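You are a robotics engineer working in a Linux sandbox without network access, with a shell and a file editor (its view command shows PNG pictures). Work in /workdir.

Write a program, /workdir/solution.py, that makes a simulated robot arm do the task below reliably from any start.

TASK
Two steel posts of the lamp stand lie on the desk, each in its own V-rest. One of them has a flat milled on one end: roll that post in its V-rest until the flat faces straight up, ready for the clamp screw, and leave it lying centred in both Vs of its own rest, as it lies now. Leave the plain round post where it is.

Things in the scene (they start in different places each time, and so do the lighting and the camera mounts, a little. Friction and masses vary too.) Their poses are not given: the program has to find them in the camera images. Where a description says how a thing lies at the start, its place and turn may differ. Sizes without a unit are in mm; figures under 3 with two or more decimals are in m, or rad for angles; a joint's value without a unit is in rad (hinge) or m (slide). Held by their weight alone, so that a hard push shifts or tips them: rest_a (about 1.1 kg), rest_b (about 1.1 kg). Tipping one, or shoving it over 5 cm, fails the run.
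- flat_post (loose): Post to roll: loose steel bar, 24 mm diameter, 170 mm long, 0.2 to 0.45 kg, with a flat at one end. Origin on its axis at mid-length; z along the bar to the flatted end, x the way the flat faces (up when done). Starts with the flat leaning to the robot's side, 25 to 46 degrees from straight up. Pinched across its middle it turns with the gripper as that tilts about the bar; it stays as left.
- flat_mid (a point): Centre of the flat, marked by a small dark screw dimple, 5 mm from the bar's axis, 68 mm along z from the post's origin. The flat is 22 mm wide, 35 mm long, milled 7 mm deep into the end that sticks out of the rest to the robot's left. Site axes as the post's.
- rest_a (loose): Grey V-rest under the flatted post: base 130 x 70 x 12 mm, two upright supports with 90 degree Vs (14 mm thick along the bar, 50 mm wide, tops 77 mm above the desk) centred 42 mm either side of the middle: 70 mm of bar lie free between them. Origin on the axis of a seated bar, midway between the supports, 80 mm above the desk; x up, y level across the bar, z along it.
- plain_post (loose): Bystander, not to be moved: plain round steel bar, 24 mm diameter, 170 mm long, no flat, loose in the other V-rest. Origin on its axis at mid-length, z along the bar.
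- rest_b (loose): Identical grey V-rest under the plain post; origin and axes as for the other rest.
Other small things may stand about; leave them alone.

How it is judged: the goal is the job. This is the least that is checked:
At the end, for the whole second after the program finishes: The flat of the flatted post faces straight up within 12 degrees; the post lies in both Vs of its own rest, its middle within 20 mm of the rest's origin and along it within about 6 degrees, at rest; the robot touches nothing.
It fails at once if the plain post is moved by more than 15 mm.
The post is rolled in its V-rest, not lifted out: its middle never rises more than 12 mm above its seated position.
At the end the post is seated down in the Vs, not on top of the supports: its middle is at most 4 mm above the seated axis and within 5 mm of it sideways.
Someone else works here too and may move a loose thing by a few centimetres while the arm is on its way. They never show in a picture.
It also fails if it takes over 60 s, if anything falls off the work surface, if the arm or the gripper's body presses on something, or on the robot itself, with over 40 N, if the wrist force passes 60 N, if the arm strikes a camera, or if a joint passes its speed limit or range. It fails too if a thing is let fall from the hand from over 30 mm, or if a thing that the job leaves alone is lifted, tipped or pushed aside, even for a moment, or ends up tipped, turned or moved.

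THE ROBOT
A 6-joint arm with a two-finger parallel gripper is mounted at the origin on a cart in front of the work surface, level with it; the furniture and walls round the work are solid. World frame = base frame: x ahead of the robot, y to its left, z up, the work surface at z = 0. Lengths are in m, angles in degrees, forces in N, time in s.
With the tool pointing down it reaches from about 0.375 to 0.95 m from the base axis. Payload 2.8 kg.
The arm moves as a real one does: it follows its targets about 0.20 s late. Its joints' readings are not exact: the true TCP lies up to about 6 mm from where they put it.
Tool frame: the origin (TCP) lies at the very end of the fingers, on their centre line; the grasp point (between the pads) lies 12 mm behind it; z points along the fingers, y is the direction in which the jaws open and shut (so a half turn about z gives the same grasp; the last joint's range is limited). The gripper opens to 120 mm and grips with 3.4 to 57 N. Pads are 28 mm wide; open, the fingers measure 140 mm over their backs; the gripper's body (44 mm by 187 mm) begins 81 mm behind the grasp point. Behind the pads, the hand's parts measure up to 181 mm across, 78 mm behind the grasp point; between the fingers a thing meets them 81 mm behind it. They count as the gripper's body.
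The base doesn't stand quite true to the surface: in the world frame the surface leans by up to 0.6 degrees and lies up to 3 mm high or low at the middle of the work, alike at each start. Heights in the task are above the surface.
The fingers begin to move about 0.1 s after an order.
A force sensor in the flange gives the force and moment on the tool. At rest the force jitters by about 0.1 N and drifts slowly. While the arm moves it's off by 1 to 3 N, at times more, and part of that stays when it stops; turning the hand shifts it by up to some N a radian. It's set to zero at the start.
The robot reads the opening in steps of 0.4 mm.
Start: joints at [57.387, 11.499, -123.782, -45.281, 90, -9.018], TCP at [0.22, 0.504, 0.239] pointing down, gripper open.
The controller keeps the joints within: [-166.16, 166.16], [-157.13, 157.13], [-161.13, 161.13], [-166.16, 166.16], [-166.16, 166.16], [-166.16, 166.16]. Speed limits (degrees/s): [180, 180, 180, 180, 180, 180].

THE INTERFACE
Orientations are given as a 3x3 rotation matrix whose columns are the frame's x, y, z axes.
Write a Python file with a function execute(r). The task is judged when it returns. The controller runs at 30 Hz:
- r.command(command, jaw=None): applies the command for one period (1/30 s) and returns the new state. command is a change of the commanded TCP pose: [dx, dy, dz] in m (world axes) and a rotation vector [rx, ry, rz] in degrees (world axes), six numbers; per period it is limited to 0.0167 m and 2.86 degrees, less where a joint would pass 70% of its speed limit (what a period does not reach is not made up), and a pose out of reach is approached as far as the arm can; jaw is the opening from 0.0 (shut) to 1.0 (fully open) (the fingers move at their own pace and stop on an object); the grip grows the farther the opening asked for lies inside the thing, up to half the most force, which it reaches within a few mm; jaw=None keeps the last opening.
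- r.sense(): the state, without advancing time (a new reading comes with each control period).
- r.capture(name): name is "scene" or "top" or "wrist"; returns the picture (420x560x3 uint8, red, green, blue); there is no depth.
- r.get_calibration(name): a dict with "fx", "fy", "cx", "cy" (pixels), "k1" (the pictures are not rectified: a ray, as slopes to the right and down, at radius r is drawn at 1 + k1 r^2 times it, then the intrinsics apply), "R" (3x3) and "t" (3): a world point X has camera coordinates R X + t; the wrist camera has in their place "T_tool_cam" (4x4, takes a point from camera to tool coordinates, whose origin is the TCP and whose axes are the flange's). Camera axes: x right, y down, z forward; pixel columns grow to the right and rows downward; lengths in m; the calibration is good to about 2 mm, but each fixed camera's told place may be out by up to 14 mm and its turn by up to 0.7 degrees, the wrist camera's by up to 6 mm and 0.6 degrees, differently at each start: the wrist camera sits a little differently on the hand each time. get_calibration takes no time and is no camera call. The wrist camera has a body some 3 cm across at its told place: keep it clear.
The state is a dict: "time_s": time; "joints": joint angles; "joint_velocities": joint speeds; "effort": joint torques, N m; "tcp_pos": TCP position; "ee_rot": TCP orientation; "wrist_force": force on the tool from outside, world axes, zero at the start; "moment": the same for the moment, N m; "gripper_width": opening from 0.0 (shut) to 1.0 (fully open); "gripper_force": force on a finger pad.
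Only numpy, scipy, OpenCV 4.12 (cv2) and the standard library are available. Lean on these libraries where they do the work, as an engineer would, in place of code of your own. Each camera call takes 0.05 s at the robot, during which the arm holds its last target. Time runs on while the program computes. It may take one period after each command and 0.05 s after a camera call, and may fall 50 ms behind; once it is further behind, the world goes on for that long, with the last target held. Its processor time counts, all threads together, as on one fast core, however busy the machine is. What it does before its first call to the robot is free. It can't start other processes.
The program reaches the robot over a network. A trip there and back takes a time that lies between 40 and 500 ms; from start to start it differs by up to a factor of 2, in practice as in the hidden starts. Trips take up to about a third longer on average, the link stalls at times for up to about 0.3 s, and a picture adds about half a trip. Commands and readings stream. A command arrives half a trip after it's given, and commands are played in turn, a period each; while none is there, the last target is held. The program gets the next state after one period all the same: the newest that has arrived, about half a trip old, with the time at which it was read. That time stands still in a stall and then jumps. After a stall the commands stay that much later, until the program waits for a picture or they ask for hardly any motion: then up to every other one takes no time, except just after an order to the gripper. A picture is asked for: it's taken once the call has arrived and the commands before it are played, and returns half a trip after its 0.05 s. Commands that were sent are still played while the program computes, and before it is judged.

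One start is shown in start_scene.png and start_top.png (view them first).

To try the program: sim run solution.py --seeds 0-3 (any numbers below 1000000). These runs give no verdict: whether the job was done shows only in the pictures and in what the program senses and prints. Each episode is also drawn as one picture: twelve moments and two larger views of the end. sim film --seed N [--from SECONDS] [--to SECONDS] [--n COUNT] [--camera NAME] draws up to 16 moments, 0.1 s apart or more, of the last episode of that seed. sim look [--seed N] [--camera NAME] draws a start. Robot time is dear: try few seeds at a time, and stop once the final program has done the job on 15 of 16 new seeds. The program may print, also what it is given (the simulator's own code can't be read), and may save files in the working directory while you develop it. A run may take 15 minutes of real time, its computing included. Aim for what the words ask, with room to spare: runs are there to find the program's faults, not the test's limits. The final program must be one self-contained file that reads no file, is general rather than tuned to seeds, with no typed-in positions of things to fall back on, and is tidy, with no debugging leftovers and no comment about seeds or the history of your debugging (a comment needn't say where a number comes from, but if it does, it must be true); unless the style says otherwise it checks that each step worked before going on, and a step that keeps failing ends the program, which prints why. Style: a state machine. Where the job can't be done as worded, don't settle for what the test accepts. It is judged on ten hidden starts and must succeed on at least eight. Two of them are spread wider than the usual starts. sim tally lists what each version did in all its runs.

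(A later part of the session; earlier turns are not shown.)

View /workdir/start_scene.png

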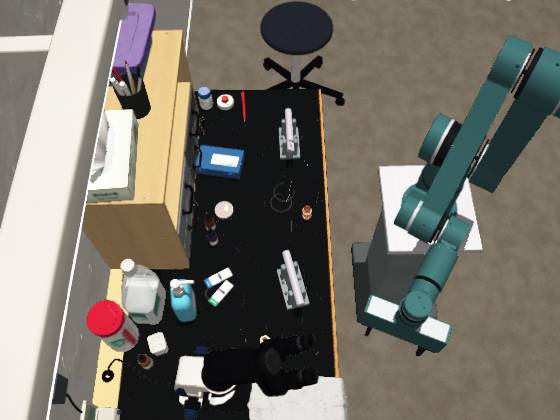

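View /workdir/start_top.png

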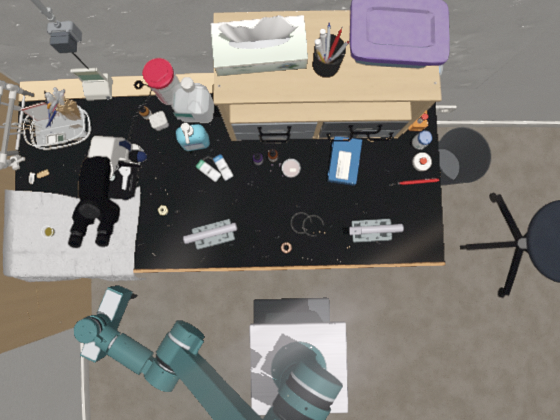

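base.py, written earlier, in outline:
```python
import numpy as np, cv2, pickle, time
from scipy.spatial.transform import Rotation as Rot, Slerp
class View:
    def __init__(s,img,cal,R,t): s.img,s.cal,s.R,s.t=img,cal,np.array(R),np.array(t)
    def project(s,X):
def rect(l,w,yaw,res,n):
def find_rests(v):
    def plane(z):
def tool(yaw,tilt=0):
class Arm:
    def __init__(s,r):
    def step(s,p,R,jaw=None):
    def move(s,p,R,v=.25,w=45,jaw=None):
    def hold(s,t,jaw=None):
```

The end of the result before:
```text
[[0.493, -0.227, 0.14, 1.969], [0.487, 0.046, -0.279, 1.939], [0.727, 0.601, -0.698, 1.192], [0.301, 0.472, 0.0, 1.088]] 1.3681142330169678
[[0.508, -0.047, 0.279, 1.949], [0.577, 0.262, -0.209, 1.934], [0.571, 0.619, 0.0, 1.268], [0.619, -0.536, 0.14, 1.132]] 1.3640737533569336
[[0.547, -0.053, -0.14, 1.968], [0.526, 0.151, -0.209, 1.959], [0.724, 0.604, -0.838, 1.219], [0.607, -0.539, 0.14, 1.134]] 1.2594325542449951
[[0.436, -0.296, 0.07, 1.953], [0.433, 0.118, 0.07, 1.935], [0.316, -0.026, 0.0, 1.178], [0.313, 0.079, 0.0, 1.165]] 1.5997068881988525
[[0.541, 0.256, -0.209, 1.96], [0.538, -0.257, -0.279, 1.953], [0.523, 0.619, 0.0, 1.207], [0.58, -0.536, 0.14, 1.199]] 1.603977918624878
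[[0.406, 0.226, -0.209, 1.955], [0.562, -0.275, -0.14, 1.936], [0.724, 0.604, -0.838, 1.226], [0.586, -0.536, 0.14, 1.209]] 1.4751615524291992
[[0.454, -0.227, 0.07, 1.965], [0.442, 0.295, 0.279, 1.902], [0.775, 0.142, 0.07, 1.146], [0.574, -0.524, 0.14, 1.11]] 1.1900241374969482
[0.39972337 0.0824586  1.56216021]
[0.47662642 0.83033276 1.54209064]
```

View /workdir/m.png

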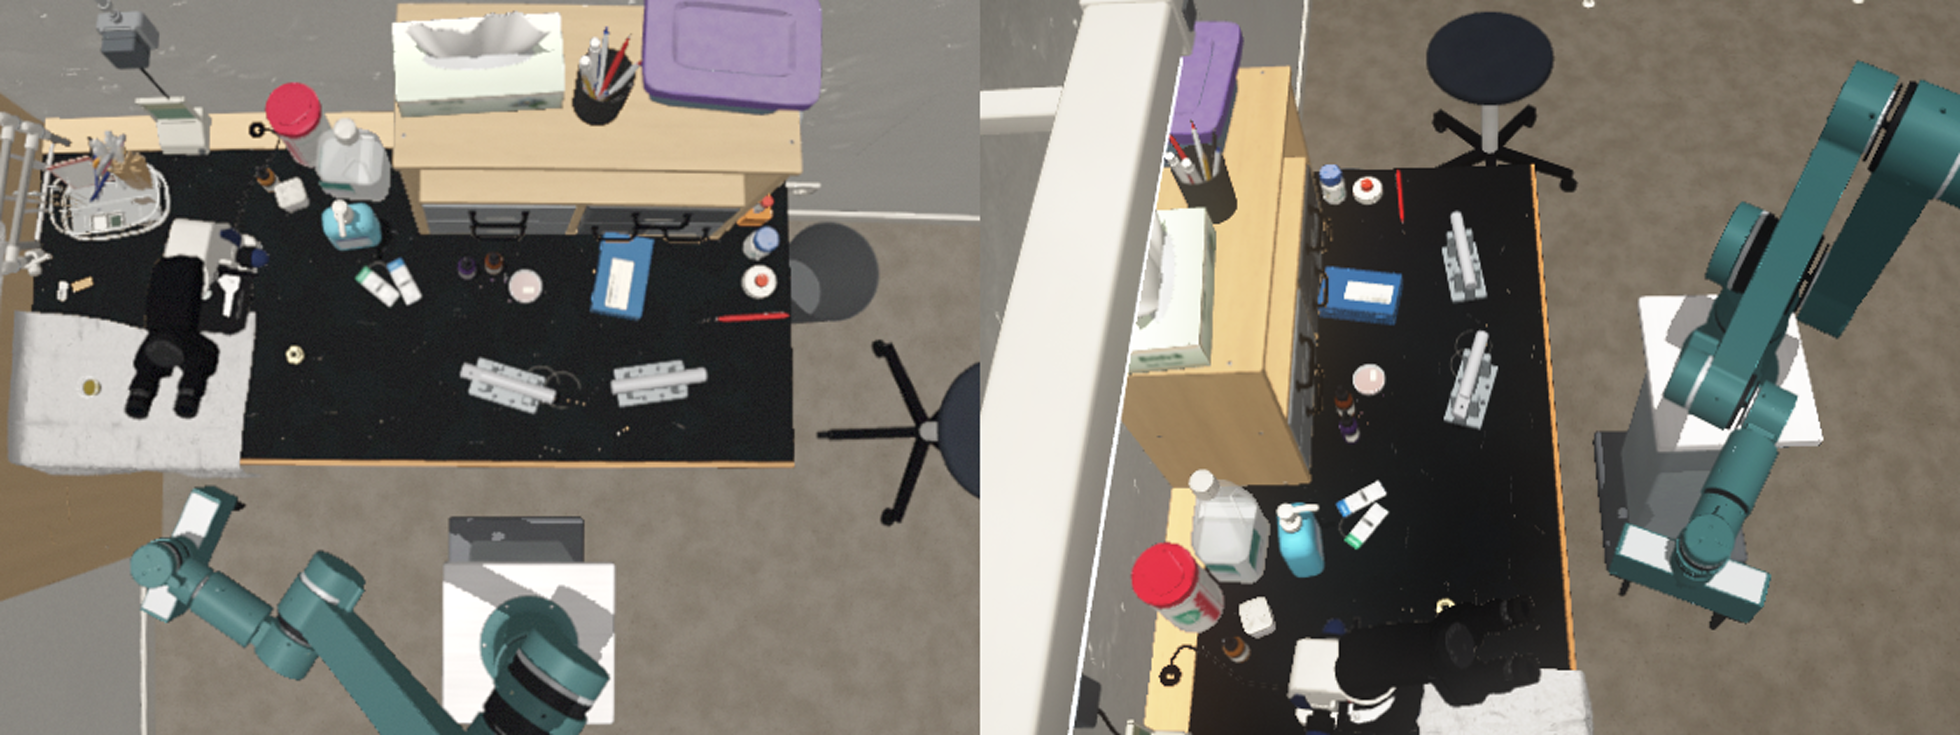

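```bash
cd /workdir; cat > t2.py <<'E'
from base import *
from scipy.optimize import least_squares
top=View(None,{'fx': 474.23, 'fy': 474.23, 'cx': 277.74, 'cy': 211.89, 'k1': -0.1163},[[-0.003,-1,-0.0002],[-0.9973,0.003,-0.0739],[0.0739,0,-0.9973]],[0.084,0.5138,1.5283])
sc=View(None,{'fx':537.09,'fy':537.09,'cx':281.5,'cy':209.96,'k1':-0.072},[[-0.9992,0.0383,-0.0092],[0.0381,0.8784,-0.4765],[-0.0102,-0.4765,-0.8791]],[0.4586,-0.0126,1.7562])
for n,a,b in [('eye',(185,410),(1528,610)),('cab top',(394,168),(1262,372)),('cab bot',(420,233),(1310,480)),('soap',(341,208),(1290,512)),('bottle',(493,258),(1345,397)),('blue',(641,317),(1400,273)),('handle',(500,233),(1312,388))]:
    a=np.array(a)/1.75;b=(np.array(b)-[980,0])/1.75
    s=least_squares(lambda X:np.r_[top.project(X)-a,sc.project(X)-b],[.5,0,.1]);print(n,s.x.round(3),s.cost)
E
python3 t2.py
cat base.py > p1.py; cat >> p1.py <<'E'
def execute(r):
    a=Arm(r); c=r.get_calibration('top'); v=View(r.capture('top'),c,c['R'],c['t'])
    rs=sorted(find_rests(v)[:2],key=lambda q:-q[1]); print(np.round(rs,3))
    a.shot('start')
    a.move(np.array([.33,.32,.25]),tool(0))
    for k,(x,y,yaw,_) in enumerate(rs):
        ax=np.array([-np.sin(yaw),np.cos(yaw),0]); c=np.array([x,y,.08])
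        def at(h,tilt=0,al=0,**kw):
            R=tool(yaw,np.radians(tilt)); a.move(c-R[:,2]*h+ax*al,R,**kw)
        at(.12,jaw=1); a.shot(f'{k}high')
        at(.05); a.shot(f'{k}low')
        at(.05,-20); a.shot(f'{k}low-20')
        at(.05,15); a.shot(f'{k}low+15')
        at(.0,0); a.shot(f'{k}grasp')
        at(.06,0,.06,jaw=.25); a.hold(.5); a.shot(f'{k}end')
        at(.12,jaw=0); a.shot(f'{k}shut')
    pickle.dump(dict(cal=r.get_calibration('wrist'),shots=a.shots,log=a.log,rs=rs),open(f'd/e_{rs[0][0]:.3f}.pk','wb'))
E
time sim run p1.py --seeds 0-1; ls d
```

```text
eye [0.417 0.534 0.34 ] 32.11293626264362
cab top [0.762 0.213 0.418] 20.547939627300668
cab bot [0.764 0.209 0.01 ] 17.212434184378246
soap [0.763 0.33  0.184] 30.5710277425384
bottle [0.703 0.071 0.054] 25.179363857408067
blue [ 0.603 -0.206  0.029] 10.30550064917306
handle [0.755 0.057 0.065] 8.599329863779749
seed 0: ran (34.94 s, 0.61 s of it while the program computed)
  peaks (forces smoothed over 0.04 s; joint_speed as a share of its limit): {'wrist_N': 1.8, 'joint_speed': 0.57}
  printed:
    [[ 0.487  0.046 -0.279  1.939]
     [ 0.493 -0.227  0.14   1.969]]
seed 1: ran (33.86 s, 0.5 s of it while the program computed)
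  peaks (forces smoothed over 0.04 s; joint_speed as a share of its limit): {'wrist_N': 2.17, 'joint_speed': 0.52}
  printed:
    [[ 0.535  0.253 -0.279  1.955]
     [ 0.46  -0.053  0.279  1.955]]
seed 0 drawn, picture: /workdir/pics/film_3_0.png
seed 1 drawn, picture: /workdir/pics/film_3_1.png
2 run
e_0.487.pk
e_0.535.pk

real	1m25.483s
user	0m0.087s
sys	0m0.021s
```

```bash
cd /workdir; cat > sh.py <<'E'
import pickle,sys,cv2,numpy as np
d=pickle.load(open(sys.argv[1],'rb')); ims=[]
for s in d['shots']:
    im=s['img'][...,::-1].copy(); cv2.putText(im,s['tag'],(5,20),0,.7,(0,255,0),2); ims.append(im)
    print(s['tag'],s['s']['joints'].round(1),((s['s']['tcp_pos']-s['p'])*1e3).round(2),s['s']['wrist_force'].round(2),round(s['s']['gripper_width'],3),s['s']['time_s'])
while len(ims)%4: ims.append(ims[0]*0)
cv2.imwrite(sys.argv[2],np.vstack([np.hstack(ims[i:i+4]) for i in range(0,len(ims),4)]))
print(d['cal'])
E
python3 sh.py d/e_0.487.pk m.png; python3 sh.py d/e_0.535.pk m2.png
```

View /workdir/m.png

View /workdir/m2.png

```text
start [  57.4   11.5 -124.2  -45.    90.    -9. ] [-0.    0.05  0.06] [ 0.07 -0.16 -0.32] 1.0 2.2167
0high [  -4.6    9.4 -135.1  -54.7   90.6  -78.6] [2.21 4.01 4.02] [-1.25  0.99  0.31] 1.0 6.6333
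0low [  -4.6   21.7 -138.   -69.9   90.6  -78.6] [3.18 3.8  4.8 ] [-1.26  0.16  0.94] 1.0 8.3083
0low-20 [  -1.7   39.7 -150.5 -120.    85.8  -76.6] [2.65 3.58 4.29] [-0.42  0.   -0.32] 1.0 10.2333
0low+15 [  -6.1   21.5 -124.5  -41.4   93.1  -80.4] [1.4  4.09 3.32] [-0.73  1.14  0.18] 1.0 12.5333
0grasp [  -4.6   31.6 -138.5  -80.3   90.6  -78.6] [2.98 3.62 4.44] [-0.88  0.38  0.34] 1.0 14.3
0end [   2.1   21.8 -133.8  -65.9   90.6  -71.9] [2.33 3.71 4.02] [-1.41  0.83 -0.04] 0.249 16.525
0shut [  -4.6    9.4 -135.1  -54.7   90.6  -78.6] [2.4  3.68 4.  ] [-0.22  0.12  0.07] 0.003 18.3167
1high [ -33.6   15.  -126.7  -51.3   90.6 -131.6] [2.35 4.01 4.02] [-3.06  0.44  0.31] 1.0 21.25
1low [ -33.6   25.3 -129.2  -64.2   90.6 -131.6] [2.69 3.57 4.48] [-2.23  0.73 -0.19] 1.0 22.8167
1low-20 [ -41.8   33.4 -141.9  -98.1  105.6 -138.2] [2.45 3.63 4.2 ] [-2.84  0.64 -0.22] 1.0 24.8583
1low+15 [ -28.9   26.7 -116.9  -41.3   81.7 -125.9] [2.02 3.87 3.83] [-2.69  0.44 -0.29] 1.0 27.2833
1grasp [ -33.6   33.6 -129.8  -73.    90.5 -131.6] [2.51 3.66 4.17] [-2.4  -0.44  0.53] 1.0 29.1583
1end [ -28.5   21.4 -133.9  -65.    90.6 -126.5] [2.37 3.82 4.04] [-2.51 -0.34  0.22] 0.249 31.5
1shut [ -33.6   15.  -126.7  -51.3   90.6 -131.6] [2.3  4.15 3.79] [-2.32  0.53  0.09] 0.003 33.3417
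{'fx': 332.1281413782672, 'fy': 332.1281413782672, 'cx': 280.3881411218267, 'cy': 209.7319163640502, 'k1': -0.028232055715994808, 'T_tool_cam': array([[-7.19101341e-04, -9.58093792e-01, -2.86453782e-01,
         8.07687563e-02],
       [ 9.99999732e-01, -6.49024133e-04, -3.39584119e-04,
        -1.76478308e-02],
       [ 1.39438019e-04, -2.86453949e-01,  9.58094002e-01,
        -1.62616580e-01],
       [ 0.00000000e+00,  0.00000000e+00,  0.00000000e+00,
         1.00000000e+00]])}
start [  57.4   11.5 -124.2  -45.    90.    -9. ] [0.03 0.06 0.09] [-0.11  0.43  0.47] 1.0 1.9833
0high [  17.    20.5 -118.9  -49.8   90.5  -57. ] [2.24 3.92 4.13] [-0.18  0.38  0.14] 1.0 5.8583
0low [  17.    29.5 -121.2  -61.2   90.5  -57. ] [2.76 3.98 4.58] [0.04 0.6  0.75] 1.0 7.5833
0low-20 [  23.    37.4 -131.7  -95.4   78.   -52.8] [2.74 3.57 4.3 ] [-0.18  0.9   0.78] 1.0 9.4333
0low+15 [  13.4   30.6 -109.4  -37.2   97.8  -61.4] [2.05 3.76 3.85] [ 0.55  0.15 -1.11] 1.0 11.8583
0grasp [  17.    36.8 -121.5  -68.8   90.5  -57. ] [2.65 3.82 4.26] [1.41 0.72 0.52] 1.0 13.6667
0end [  21.6   31.7 -113.9  -56.    90.4  -52.4] [2.36 3.75 4.05] [-0.06  0.56 -0.95] 0.249 15.925
0shut [  17.    20.5 -118.8  -49.8   90.4  -57. ] [2.48 3.75 4.  ] [ 0.65  0.9  -0.06] 0.003 17.65
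1high [ -17.1    6.1 -138.7  -54.5   90.6 -123.1] [2.48 4.07 4.55] [1.75 1.95 0.45] 1.0 20.6833
1low [ -17.1   19.5 -141.9  -71.2   90.6 -123.1] [2.67 3.7  4.53] [1.62 2.14 0.86] 1.0 22.3583
1low-20 [ -25.4   36.8 -155.5 -117.2  103.6 -129.8] [2.53 3.64 4.21] [0.52 2.15 0.88] 1.0 24.3667
1low+15 [ -12.6   19.5 -128.8  -44.9   83.5 -117.8] [2.22 3.77 4.42] [ 1.72  2.29 -0.83] 1.0 26.7167
1grasp [ -17.    30.4 -142.4  -82.6   90.6 -123.1] [3.03 3.78 4.35] [2.43 2.03 0.32] 1.0 28.35
1end [ -10.4   16.  -144.7  -70.4   90.6 -116.4] [2.05 3.87 3.89] [ 1.4   2.23 -0.07] 0.249 30.625
1shut [ -17.1    6.2 -138.7  -54.6   90.6 -123.1] [2.12 4.17 3.71] [1.09 2.38 0.35] 0.003 32.3083
{'fx': 332.1281413782672, 'fy': 332.1281413782672, 'cx': 280.3881411218267, 'cy': 209.7319163640502, 'k1': -0.028232055715994808, 'T_tool_cam': array([[-7.19101341e-04, -9.58093792e-01, -2.86453782e-01,
         8.07688787e-02],
       [ 9.99999732e-01, -6.49024133e-04, -3.39584119e-04,
        -1.76481811e-02],
       [ 1.39438019e-04, -2.86453949e-01,  9.58094002e-01,
        -1.62618794e-01],
       [ 0.00000000e+00,  0.00000000e+00,  0.00000000e+00,
         1.00000000e+00]])}
```

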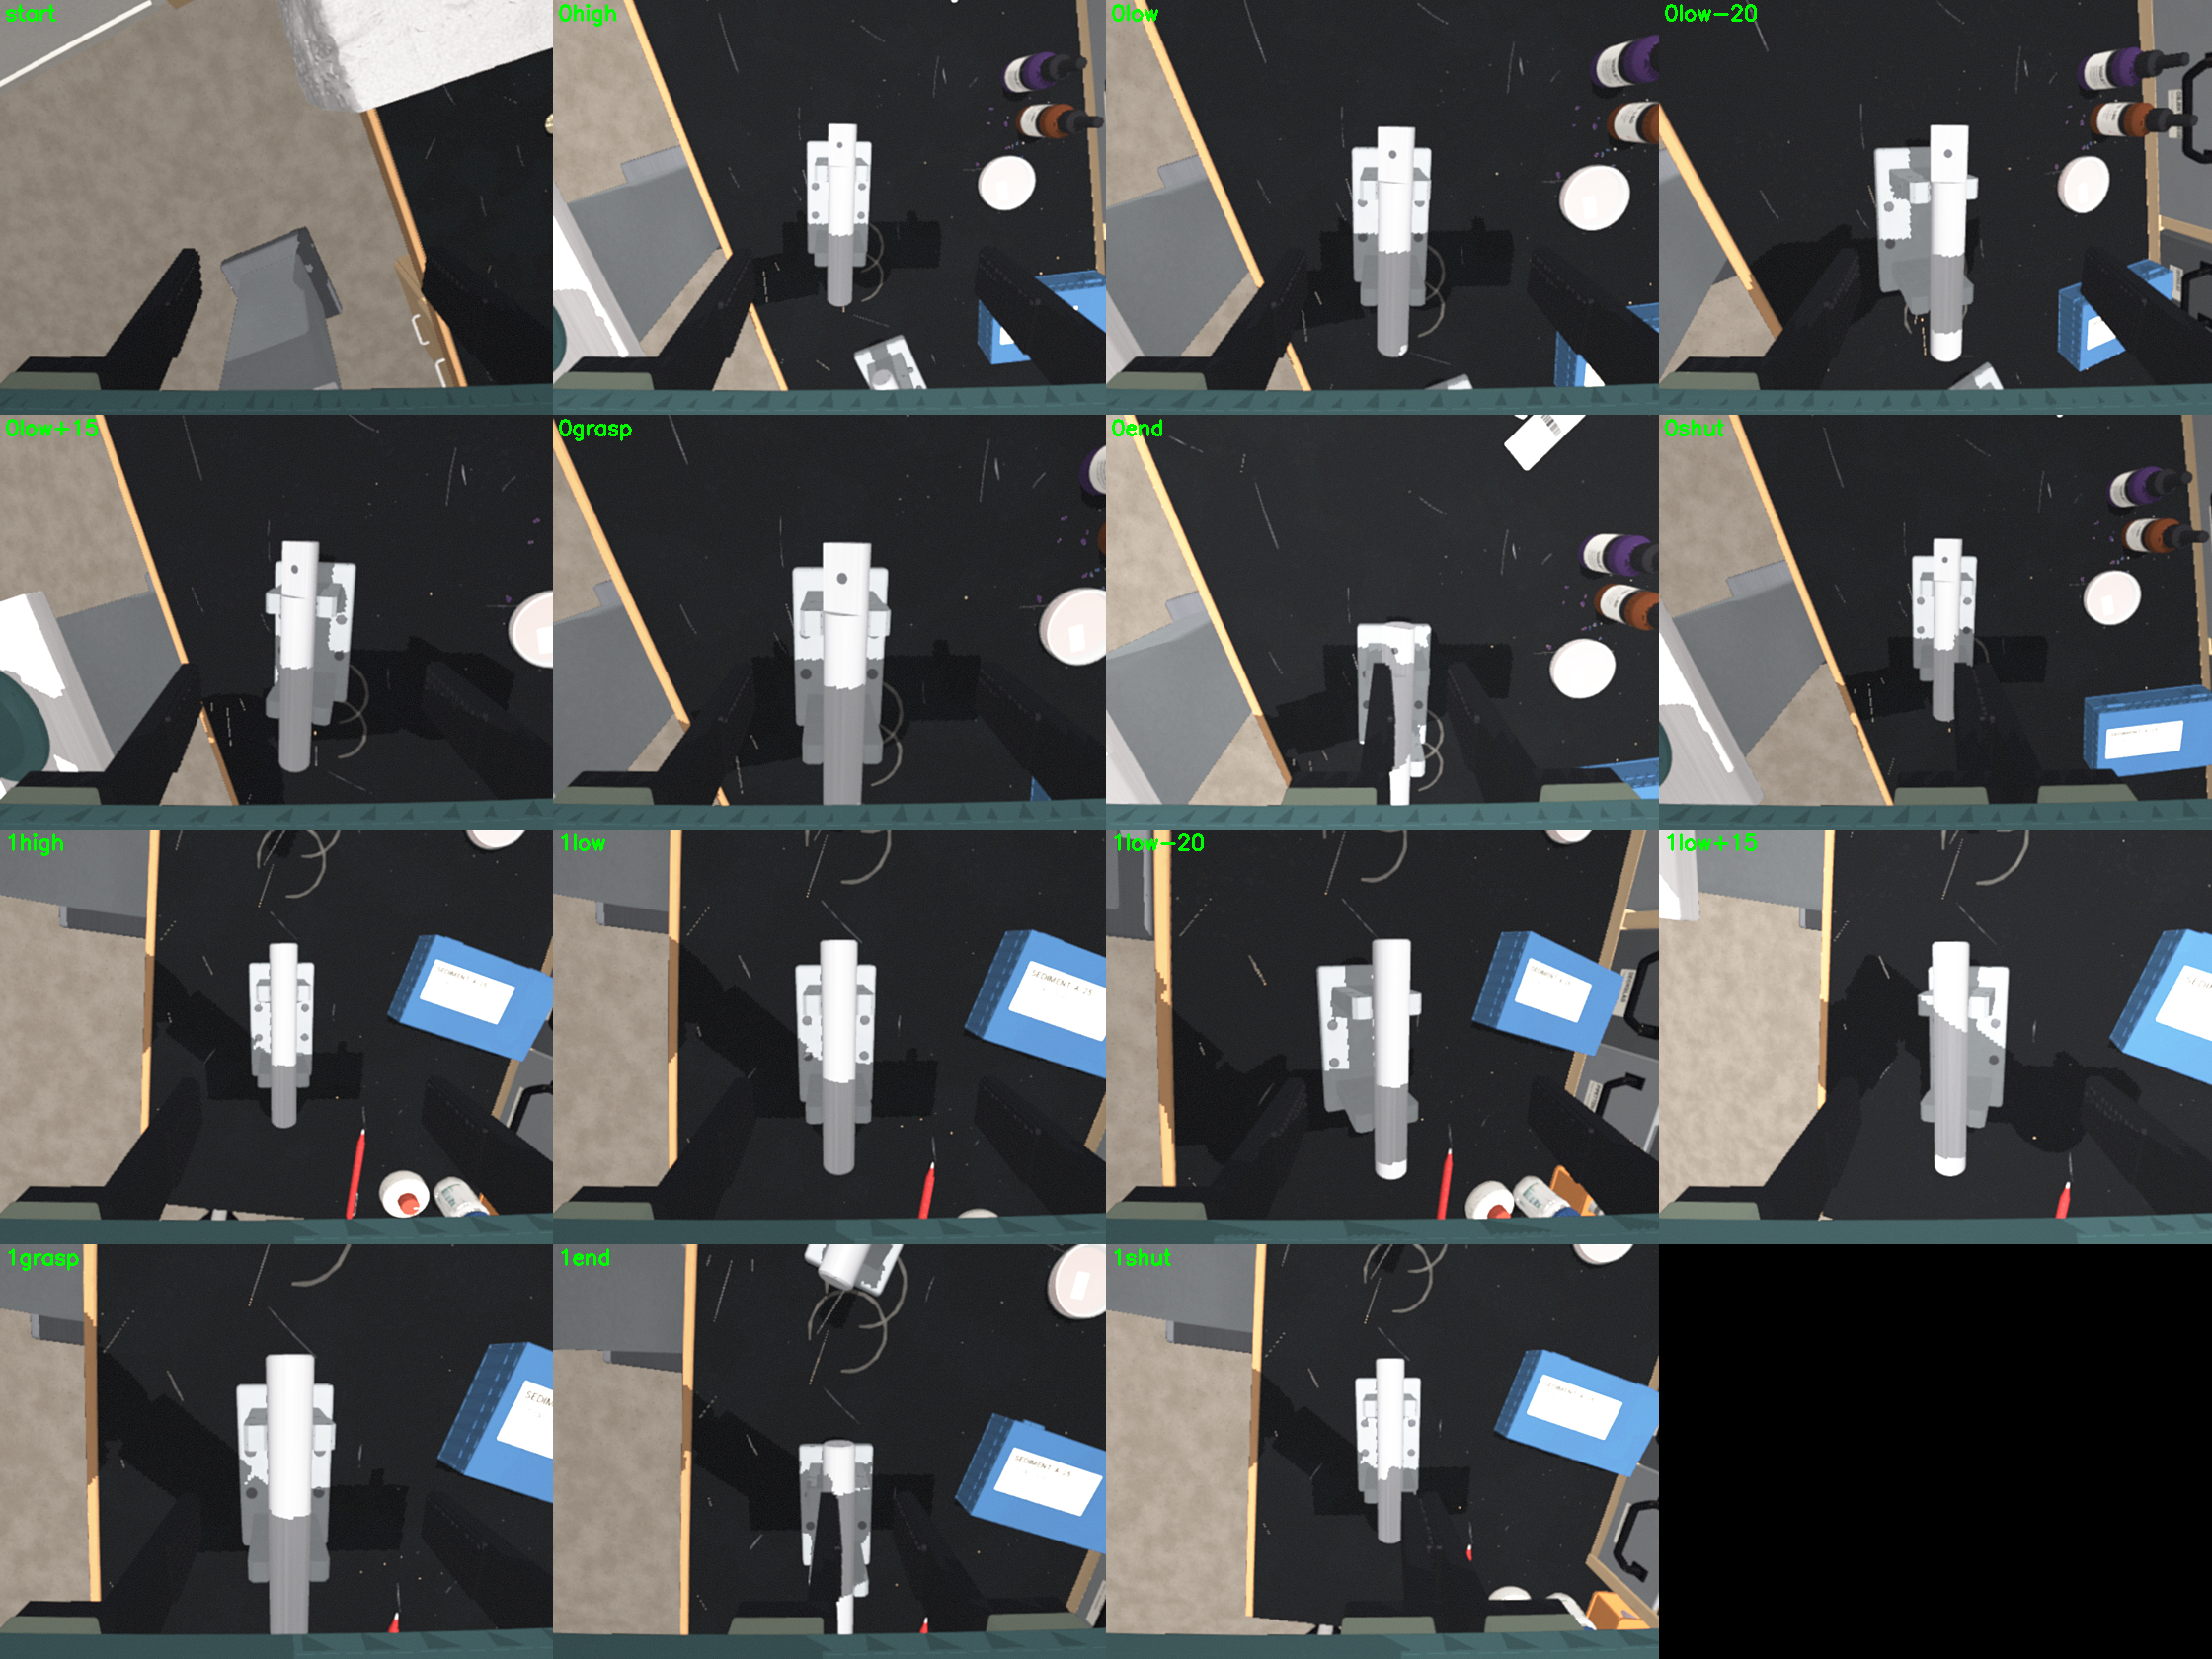

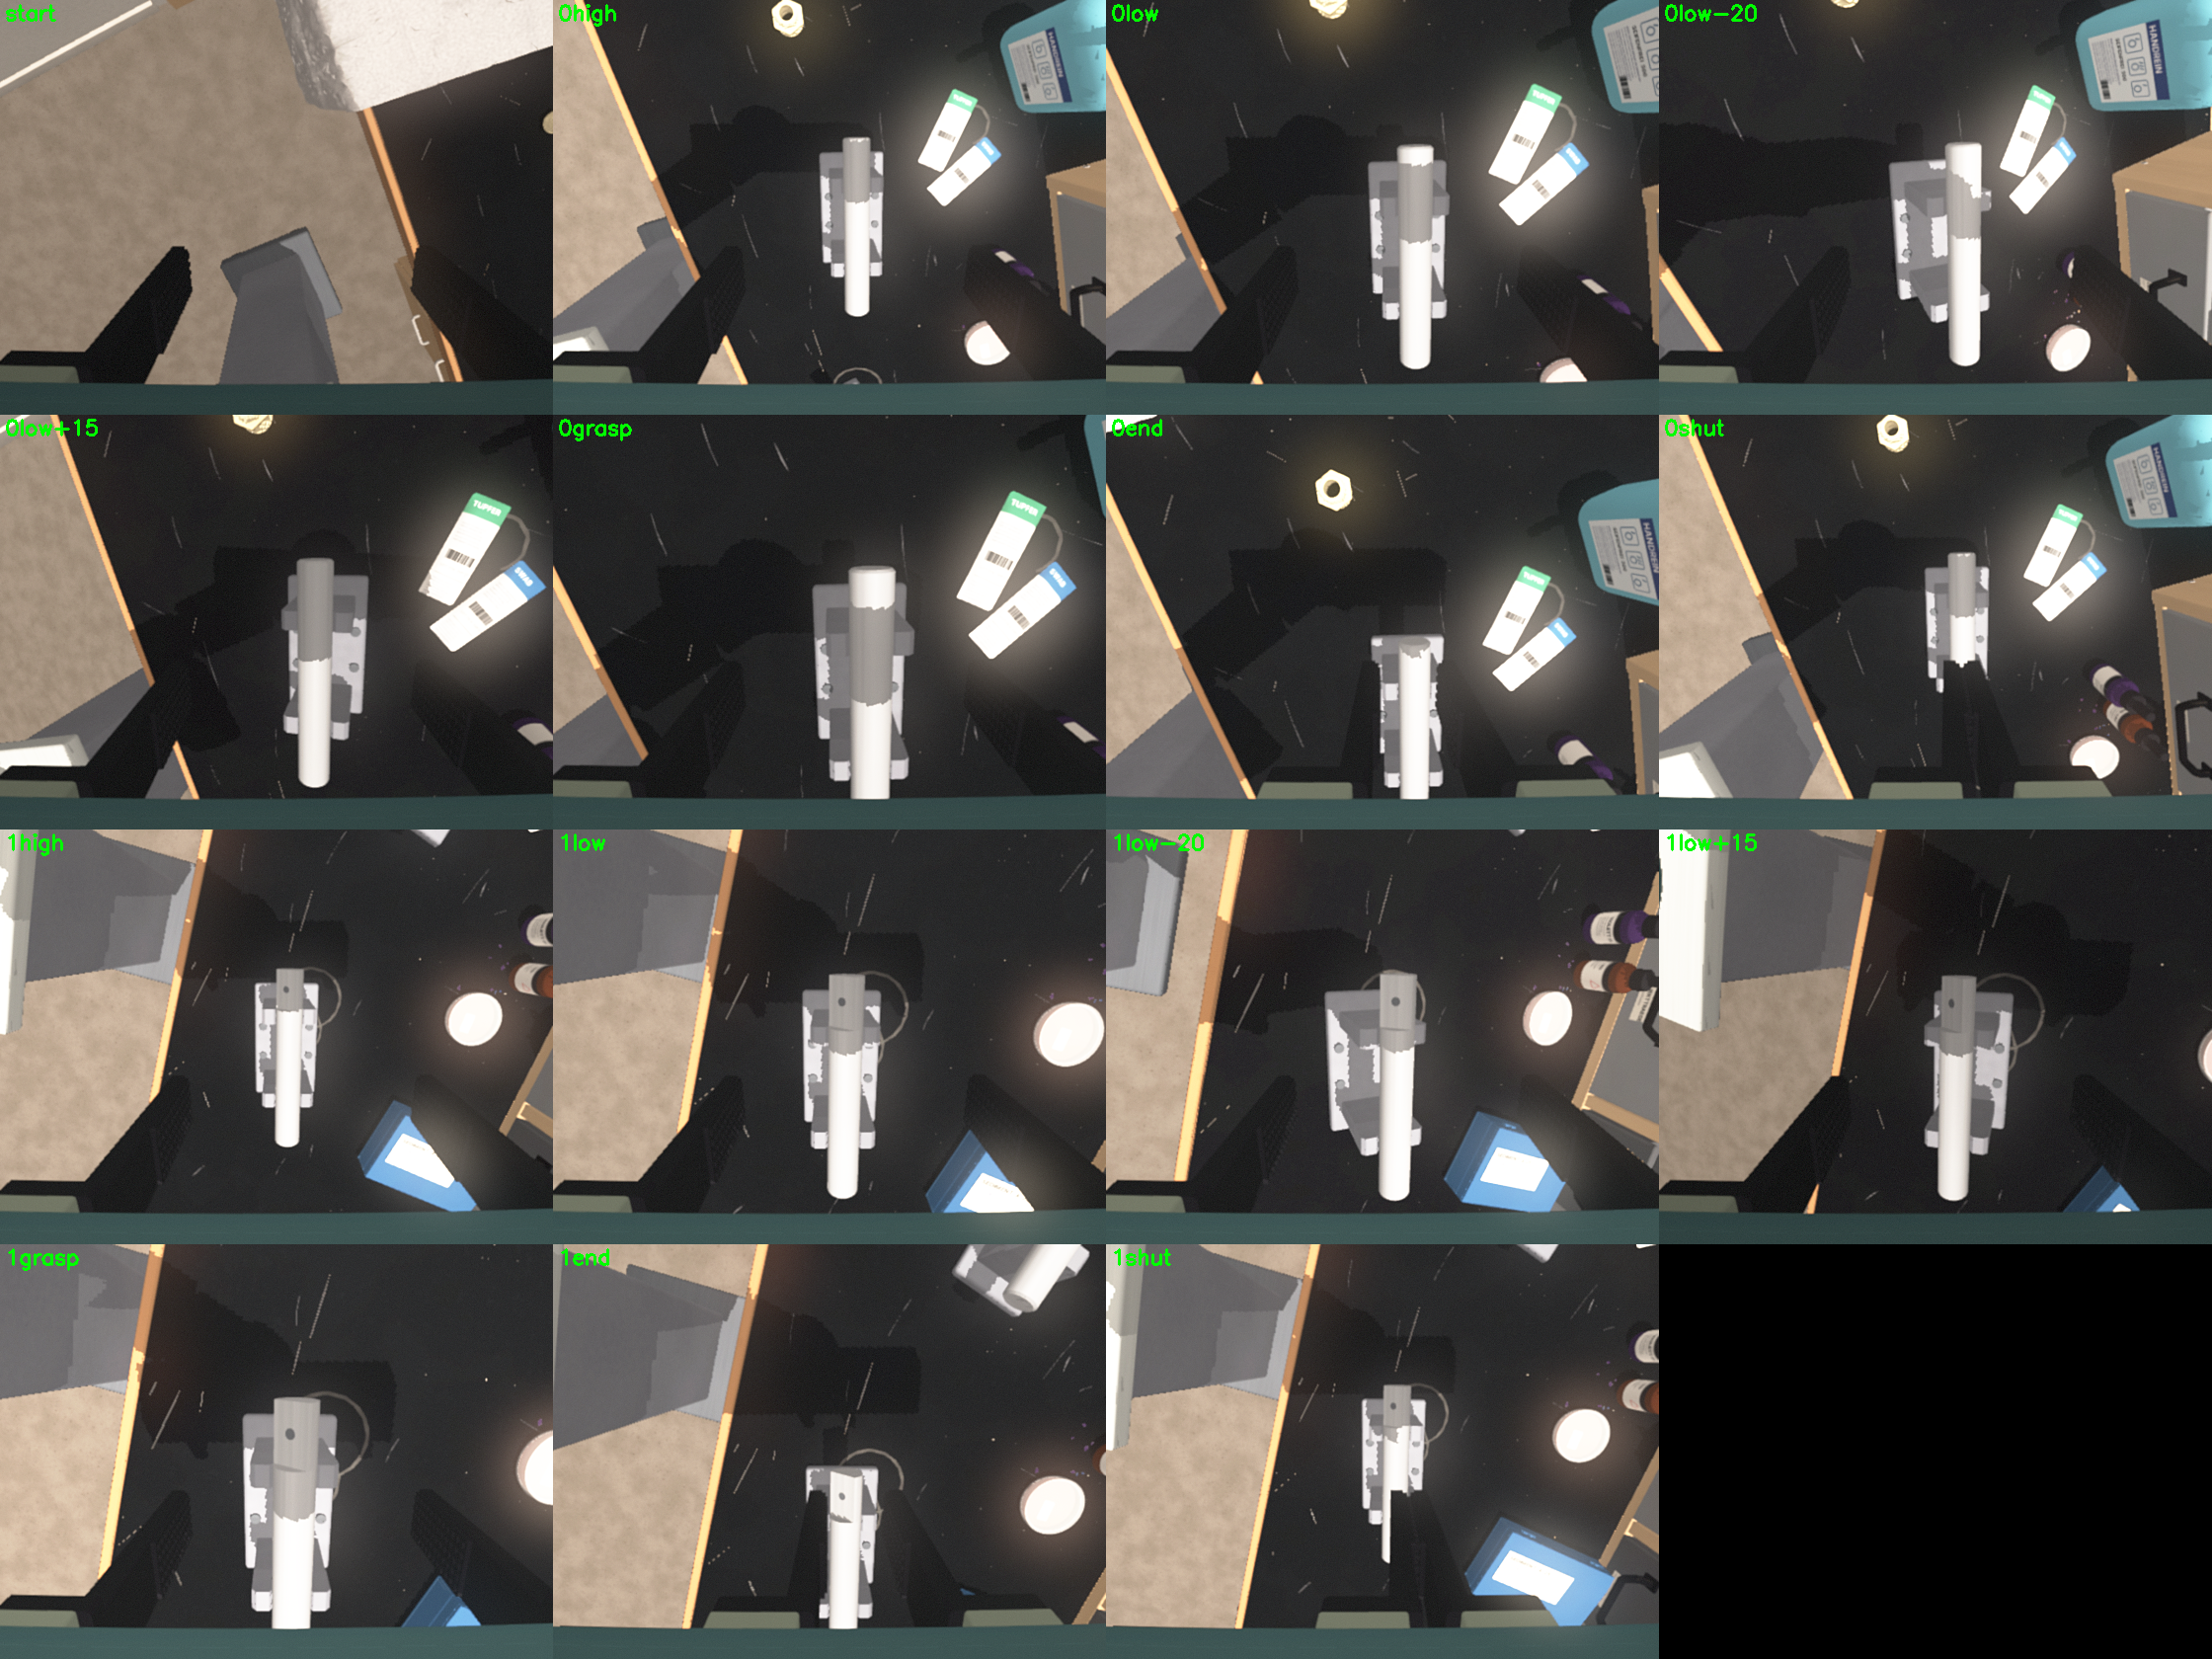

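```bash
cd /workdir; python3 -c "
import pickle,cv2,numpy as np
rows=[]
z=lambda im,f:cv2.resize(im[...,::-1],None,fx=f,fy=f,interpolation=cv2.INTER_CUBIC)
for f,k,y in (('d/e_0.487.pk','0',115),('d/e_0.535.pk','1',135)):
    S={s['tag']:s['img'] for s in pickle.load(open(f,'rb'))['shots']}
    rows.append(np.hstack([z(S[k+t][y:y+90,250:340],5) for t in ('low','low-20','low+15','grasp')]))
    g=(255*(S['start'][230:410,0:560]/255.)**.6).astype(np.uint8)
    rows.append(cv2.resize(z(g,3),(1800,578)))
cv2.imwrite('m.png',np.vstack(rows))"
```

View /workdir/m.png

```bash
cd /workdir; cat > kin.py <<'E'
import pickle,numpy as np
from scipy.optimize import least_squares
from scipy.spatial.transform import Rotation as Rot
np.set_printoptions(precision=4,suppress=True,linewidth=150)
L=[l for f in ('d/e_0.487.pk','d/e_0.535.pk') for l in pickle.load(open(f,'rb'))['log']]
q=np.radians([l[0]['joints'] for l in L]);P=np.array([l[0]['tcp_pos'] for l in L]);R=np.array([l[0]['ee_rot'] for l in L])
def feats(q):
    u=np.c_[np.cos(q[:,0]),np.sin(q[:,0]),0*q[:,0]];n=np.c_[-u[:,1],u[:,0],0*q[:,0]];z=np.array([0,0,1.])+0*u
    d=lambda a:u*np.sin(a)[:,None]+z*np.cos(a)[:,None]
    return [z,d(q[:,1]),d(q[:,1]-q[:,2]),n,d(q[:,1]-q[:,2]+q[:,3])]
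A=np.stack(feats(q)+[R[:,:,2]],-1).reshape(-1,6)
x=np.linalg.lstsq(A,P.ravel())[0];print(x,np.abs(A@x-P.ravel()).max())
d=pickle.load(open('d/e_0.487.pk','rb'))
for l in d['log'][:120:4]: print(l[0]['time_s'],(l[0]['tcp_pos']-l[1])*1e3,l[0]['joints'])
for s in d['shots']: print(s['tag'],Rot.from_matrix(s['s']['ee_rot']@s['R'].T).as_rotvec(degrees=True),Rot.from_matrix(s['R'].T@s['s']['ee_rot']).as_rotvec(degrees=True))
E
python3 kin.py
```

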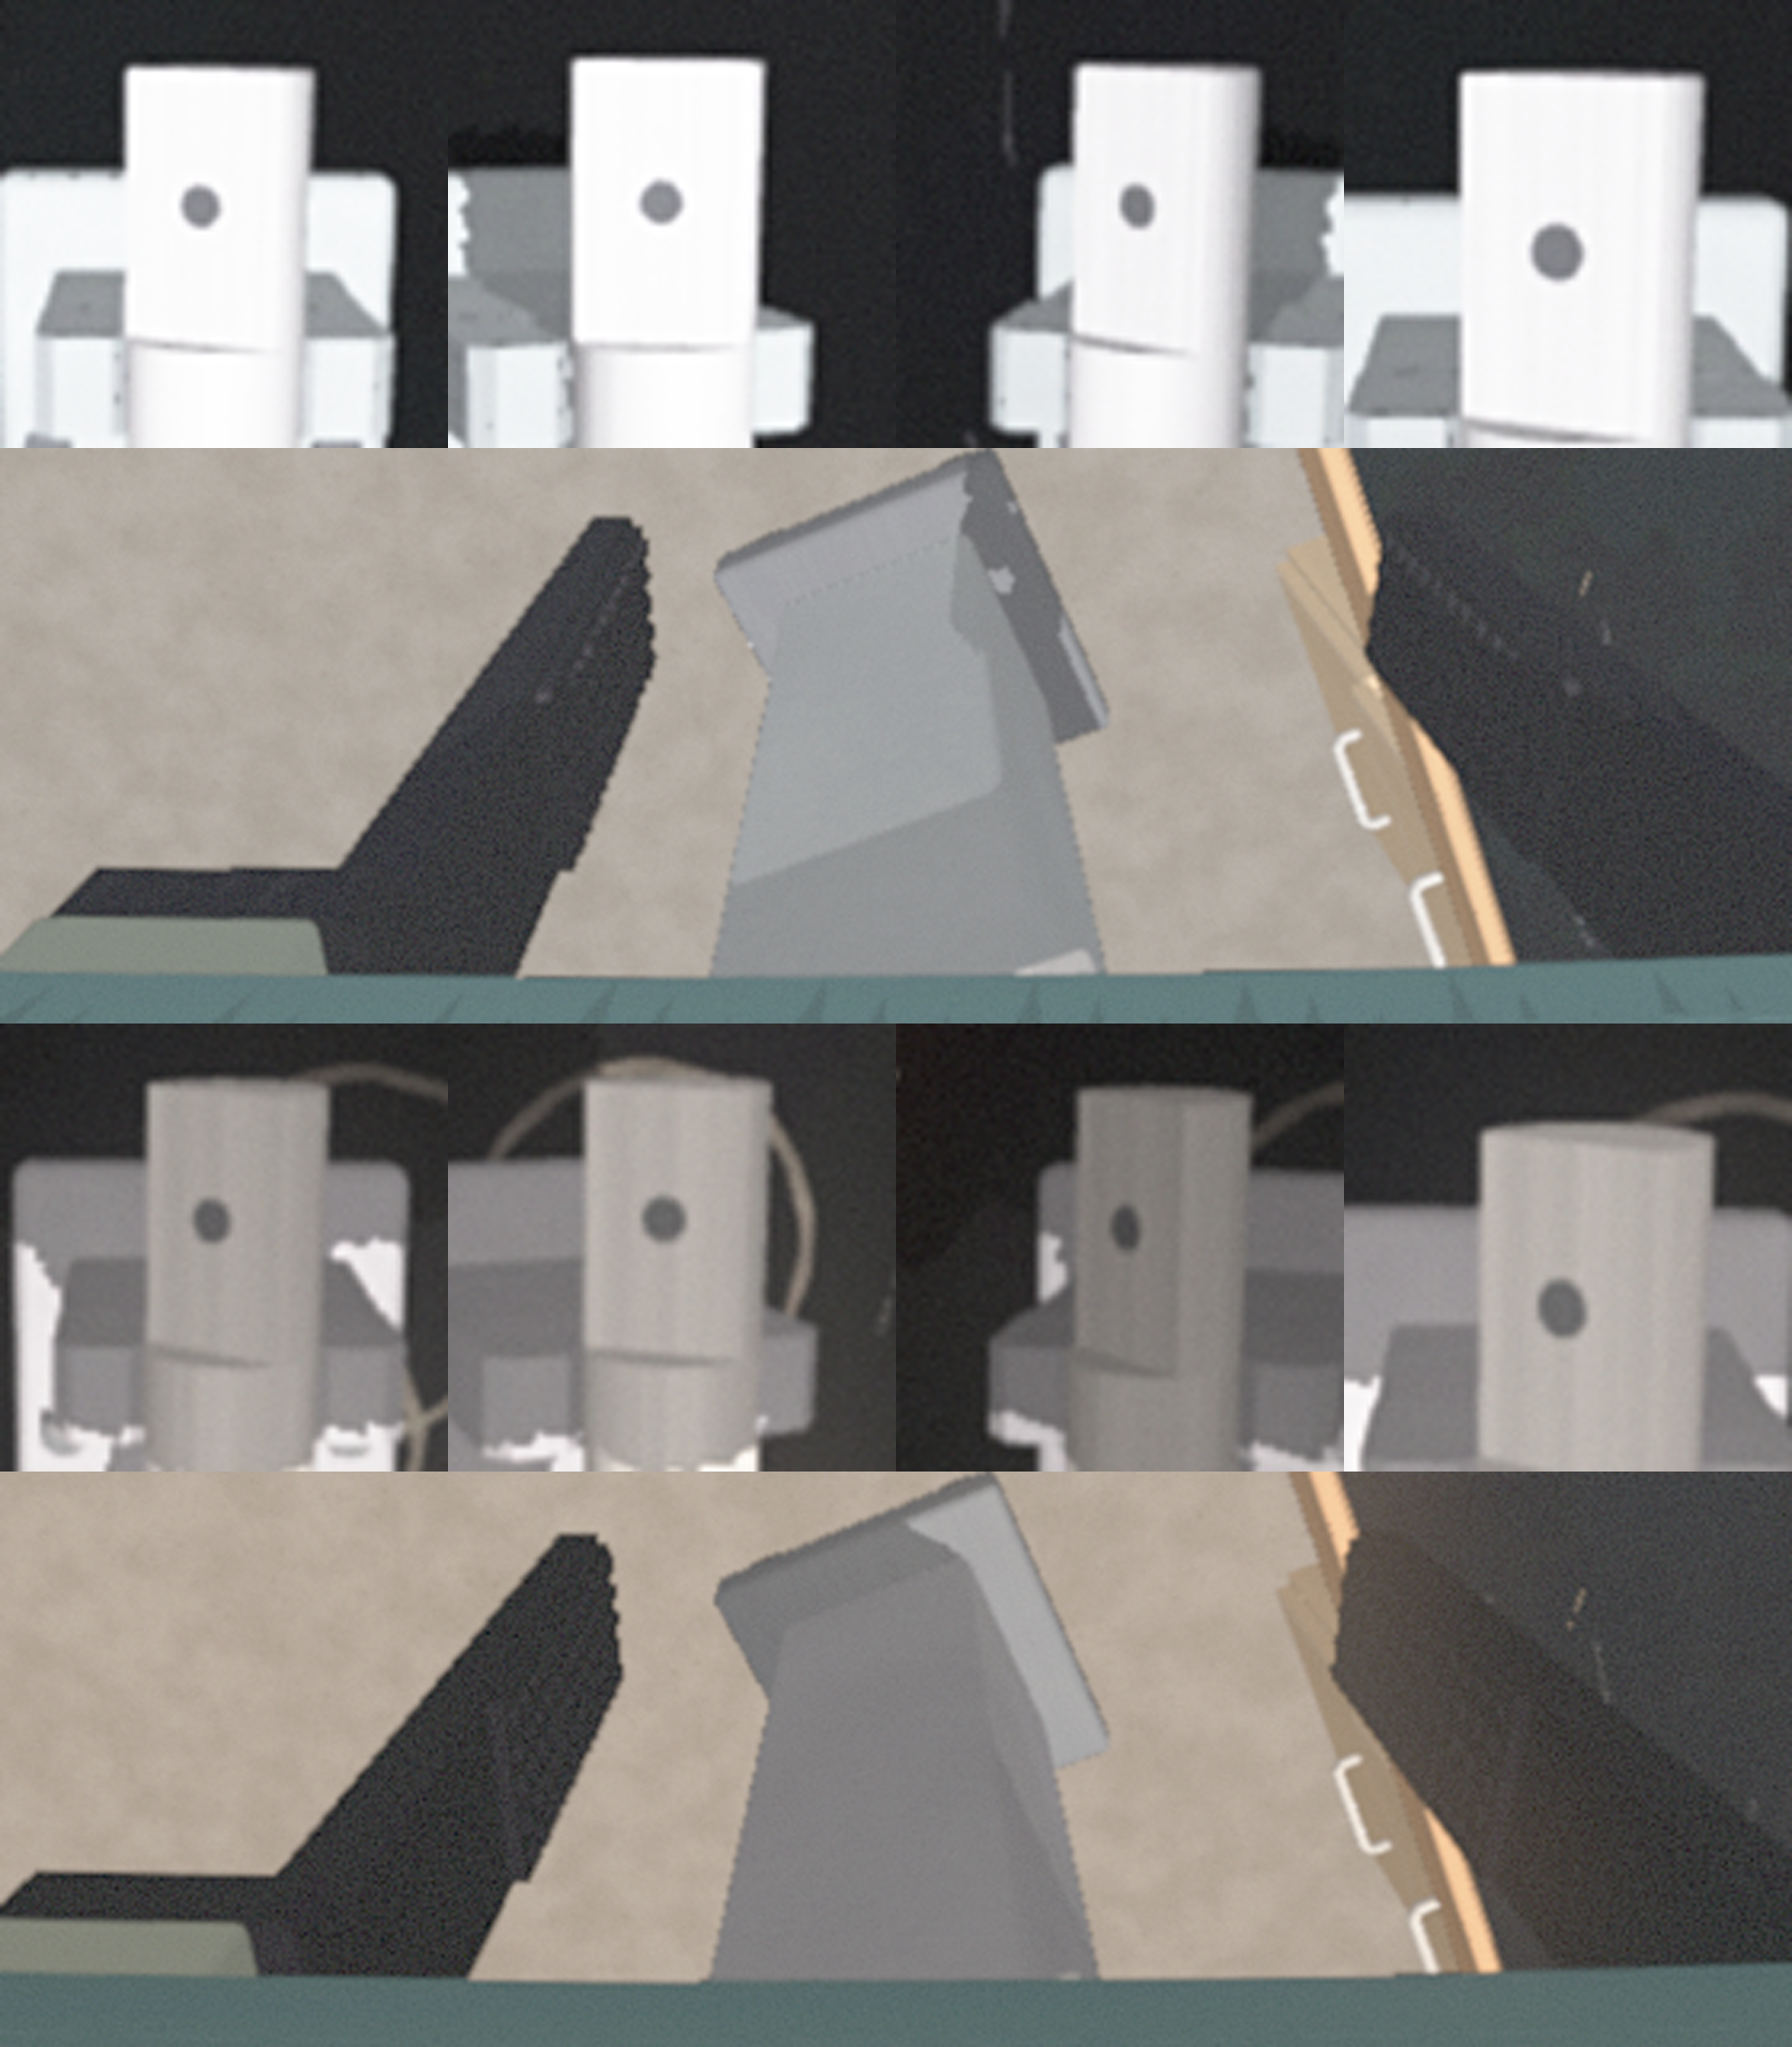

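```text
[0.3299 0.4193 0.369  0.0862 0.1999 0.2401] 5.273559366969494e-16
1.025 [-0.0159  0.0625  0.069 ] [  57.3888   11.5101 -124.1545  -45.0193   89.9982   -9.0159]
1.1917 [0.023  0.0663 0.0941] [  57.3854   11.509  -124.1531  -45.0204   89.9985   -9.0188]
1.35 [0.0024 0.0538 0.08  ] [  57.3861   11.5085 -124.1552  -45.0197   89.9995   -9.0191]
1.4417 [-0.0026  0.0537  0.0791] [  57.3872   11.5085 -124.1552  -45.0195   89.998    -9.0186]
2.2833 [-0.8797  1.5079 -0.0359] [  57.3853   11.5091 -124.1539  -45.0209   89.9989   -9.019 ]
2.5 [-7.4961 12.1066 -0.9863] [  57.3853   11.5113 -124.1557  -45.021    89.9976   -9.0177]
2.6333 [-19.2074  30.9364  -2.5927] [  57.3854   11.5108 -124.1541  -45.0207   89.998    -9.0194]
2.775 [-34.4467  55.4366  -4.6908] [  57.3847   11.5101 -124.1531  -45.0206   89.9982   -9.0183]
2.8667 [-51.6971  83.0555  -7.0694] [  57.3851   11.5047 -124.1569  -45.0162   90.0009   -9.0192]
3.0 [-67.0725 110.7795  -6.5519] [  57.1473   11.1748 -124.1805  -45.0278   90.0151   -9.9168]
3.1083 [-77.5137 129.6195  -7.1191] [  56.1728   10.438  -124.8848  -45.154    90.0108  -11.983 ]
3.2917 [-75.2736 126.4709  -6.8821] [  53.1812    8.3019 -127.1628  -45.3613   90.0083  -18.2153]
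3.3667 [-76.108  128.188   -6.8923] [  51.5266    7.191  -128.2729  -45.4139   90.0051  -21.5959]
3.5 [-62.7626 107.4363  -4.8544] [  48.1362    5.0835 -130.2778  -45.4276   90.0009  -28.3926]
3.7 [-38.3511  71.08     0.6379] [  42.5394    2.0641 -132.8741  -45.4287   90.0958  -39.3041]
3.7667 [-36.0498  69.436    4.3501] [  40.7176    1.1954 -133.5507  -45.4291   90.137   -42.7836]
3.9 [-31.2474  63.6213   9.7579] [  37.4492   -0.2169 -134.5819  -45.1981   90.2124  -48.9588]
4.0333 [-33.3976  68.4443  15.0876] [  35.0356   -1.1475 -135.2088  -44.9271   90.2685  -53.4531]
4.2167 [-41.93    82.9495  19.6688] [  33.4983   -1.6269 -135.5831  -44.7193   90.3897  -56.1826]
4.3833 [-55.5555 105.4383  23.0606] [  32.8147   -1.6689 -135.8043  -44.6857   90.4648  -56.9531]
4.5167 [-68.4577 125.7055  25.7621] [  31.6845   -1.7478 -136.1896  -44.6843   90.4803  -57.7087]
4.5833 [-81.9876 147.6737  29.0426] [  30.7539   -1.7965 -136.5029  -44.7389   90.4876  -58.2708]
4.7 [-88.93   161.3497  32.0552] [  28.6237   -1.8689 -137.1164  -45.4047   90.4935  -59.5426]
4.8833 [-86.5017 157.6471  32.3173] [  24.2527   -1.8691 -138.1677  -46.5454   90.5086  -62.1815]
5.0417 [-81.0023 150.0675  33.7176] [  19.7577   -1.6556 -138.8583  -47.8095   90.5239  -64.899 ]
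5.1417 [-79.5269 147.2902  33.1995] [  16.7266   -1.0717 -139.1425  -48.643    90.5234  -66.7182]
5.275 [-70.2696 131.3258  30.3563] [  12.6378    0.0507 -139.222   -49.8269   90.5207  -69.1387]
5.4417 [-56.6652 101.5346  22.3155] [   7.7323    1.877  -139.2078  -51.2452   90.5563  -71.9763]
5.5 [-51.5316  89.8839  18.957 ] [   6.1351    2.6015 -139.101   -51.6583   90.5575  -72.8828]
5.6333 [-36.6808  64.5591  14.7044] [   2.7855    4.2722 -138.353   -52.6171   90.5523  -74.7326]
start [ 0.0085 -0.0052 -0.    ] [-0.0013  0.0099  0.    ]
0high [ 0.6176 -0.2659  0.0172] [-0.0853  0.667  -0.0172]
0low [ 0.6071 -0.3818  0.0038] [-0.1997  0.6888 -0.0038]
0low-20 [ 0.5593 -0.2988  0.2219] [-0.1331  0.6585  0.0035]
0low+15 [ 0.5256 -0.2059 -0.1418] [-0.053   0.5796 -0.0085]
0grasp [ 0.6259 -0.3174  0.0013] [-0.1326  0.6891 -0.0013]
0end [ 0.5833 -0.2713  0.0012] [-0.1     0.6355 -0.0012]
0shut [ 0.5541 -0.2664  0.0021] [-0.1033  0.6061 -0.0021]
1high [ 0.6833 -0.0191  0.0103] [-0.114   0.674  -0.0103]
1low [ 0.6362 -0.0396  0.0033] [-0.1278  0.6245 -0.0033]
1low-20 [ 0.5802 -0.016   0.2239] [-0.0966  0.6144 -0.0146]
1low+15 [ 0.6702 -0.0191 -0.1757] [-0.1122  0.684  -0.0014]
1grasp [ 0.6378 -0.0069 -0.0042] [-0.0956  0.6306  0.0042]
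1end [ 0.6658 -0.0137  0.0024] [-0.1062  0.6574 -0.0024]
1shut [ 0.7075 -0.0026  0.008 ] [-0.1011  0.7002 -0.008 ]
```

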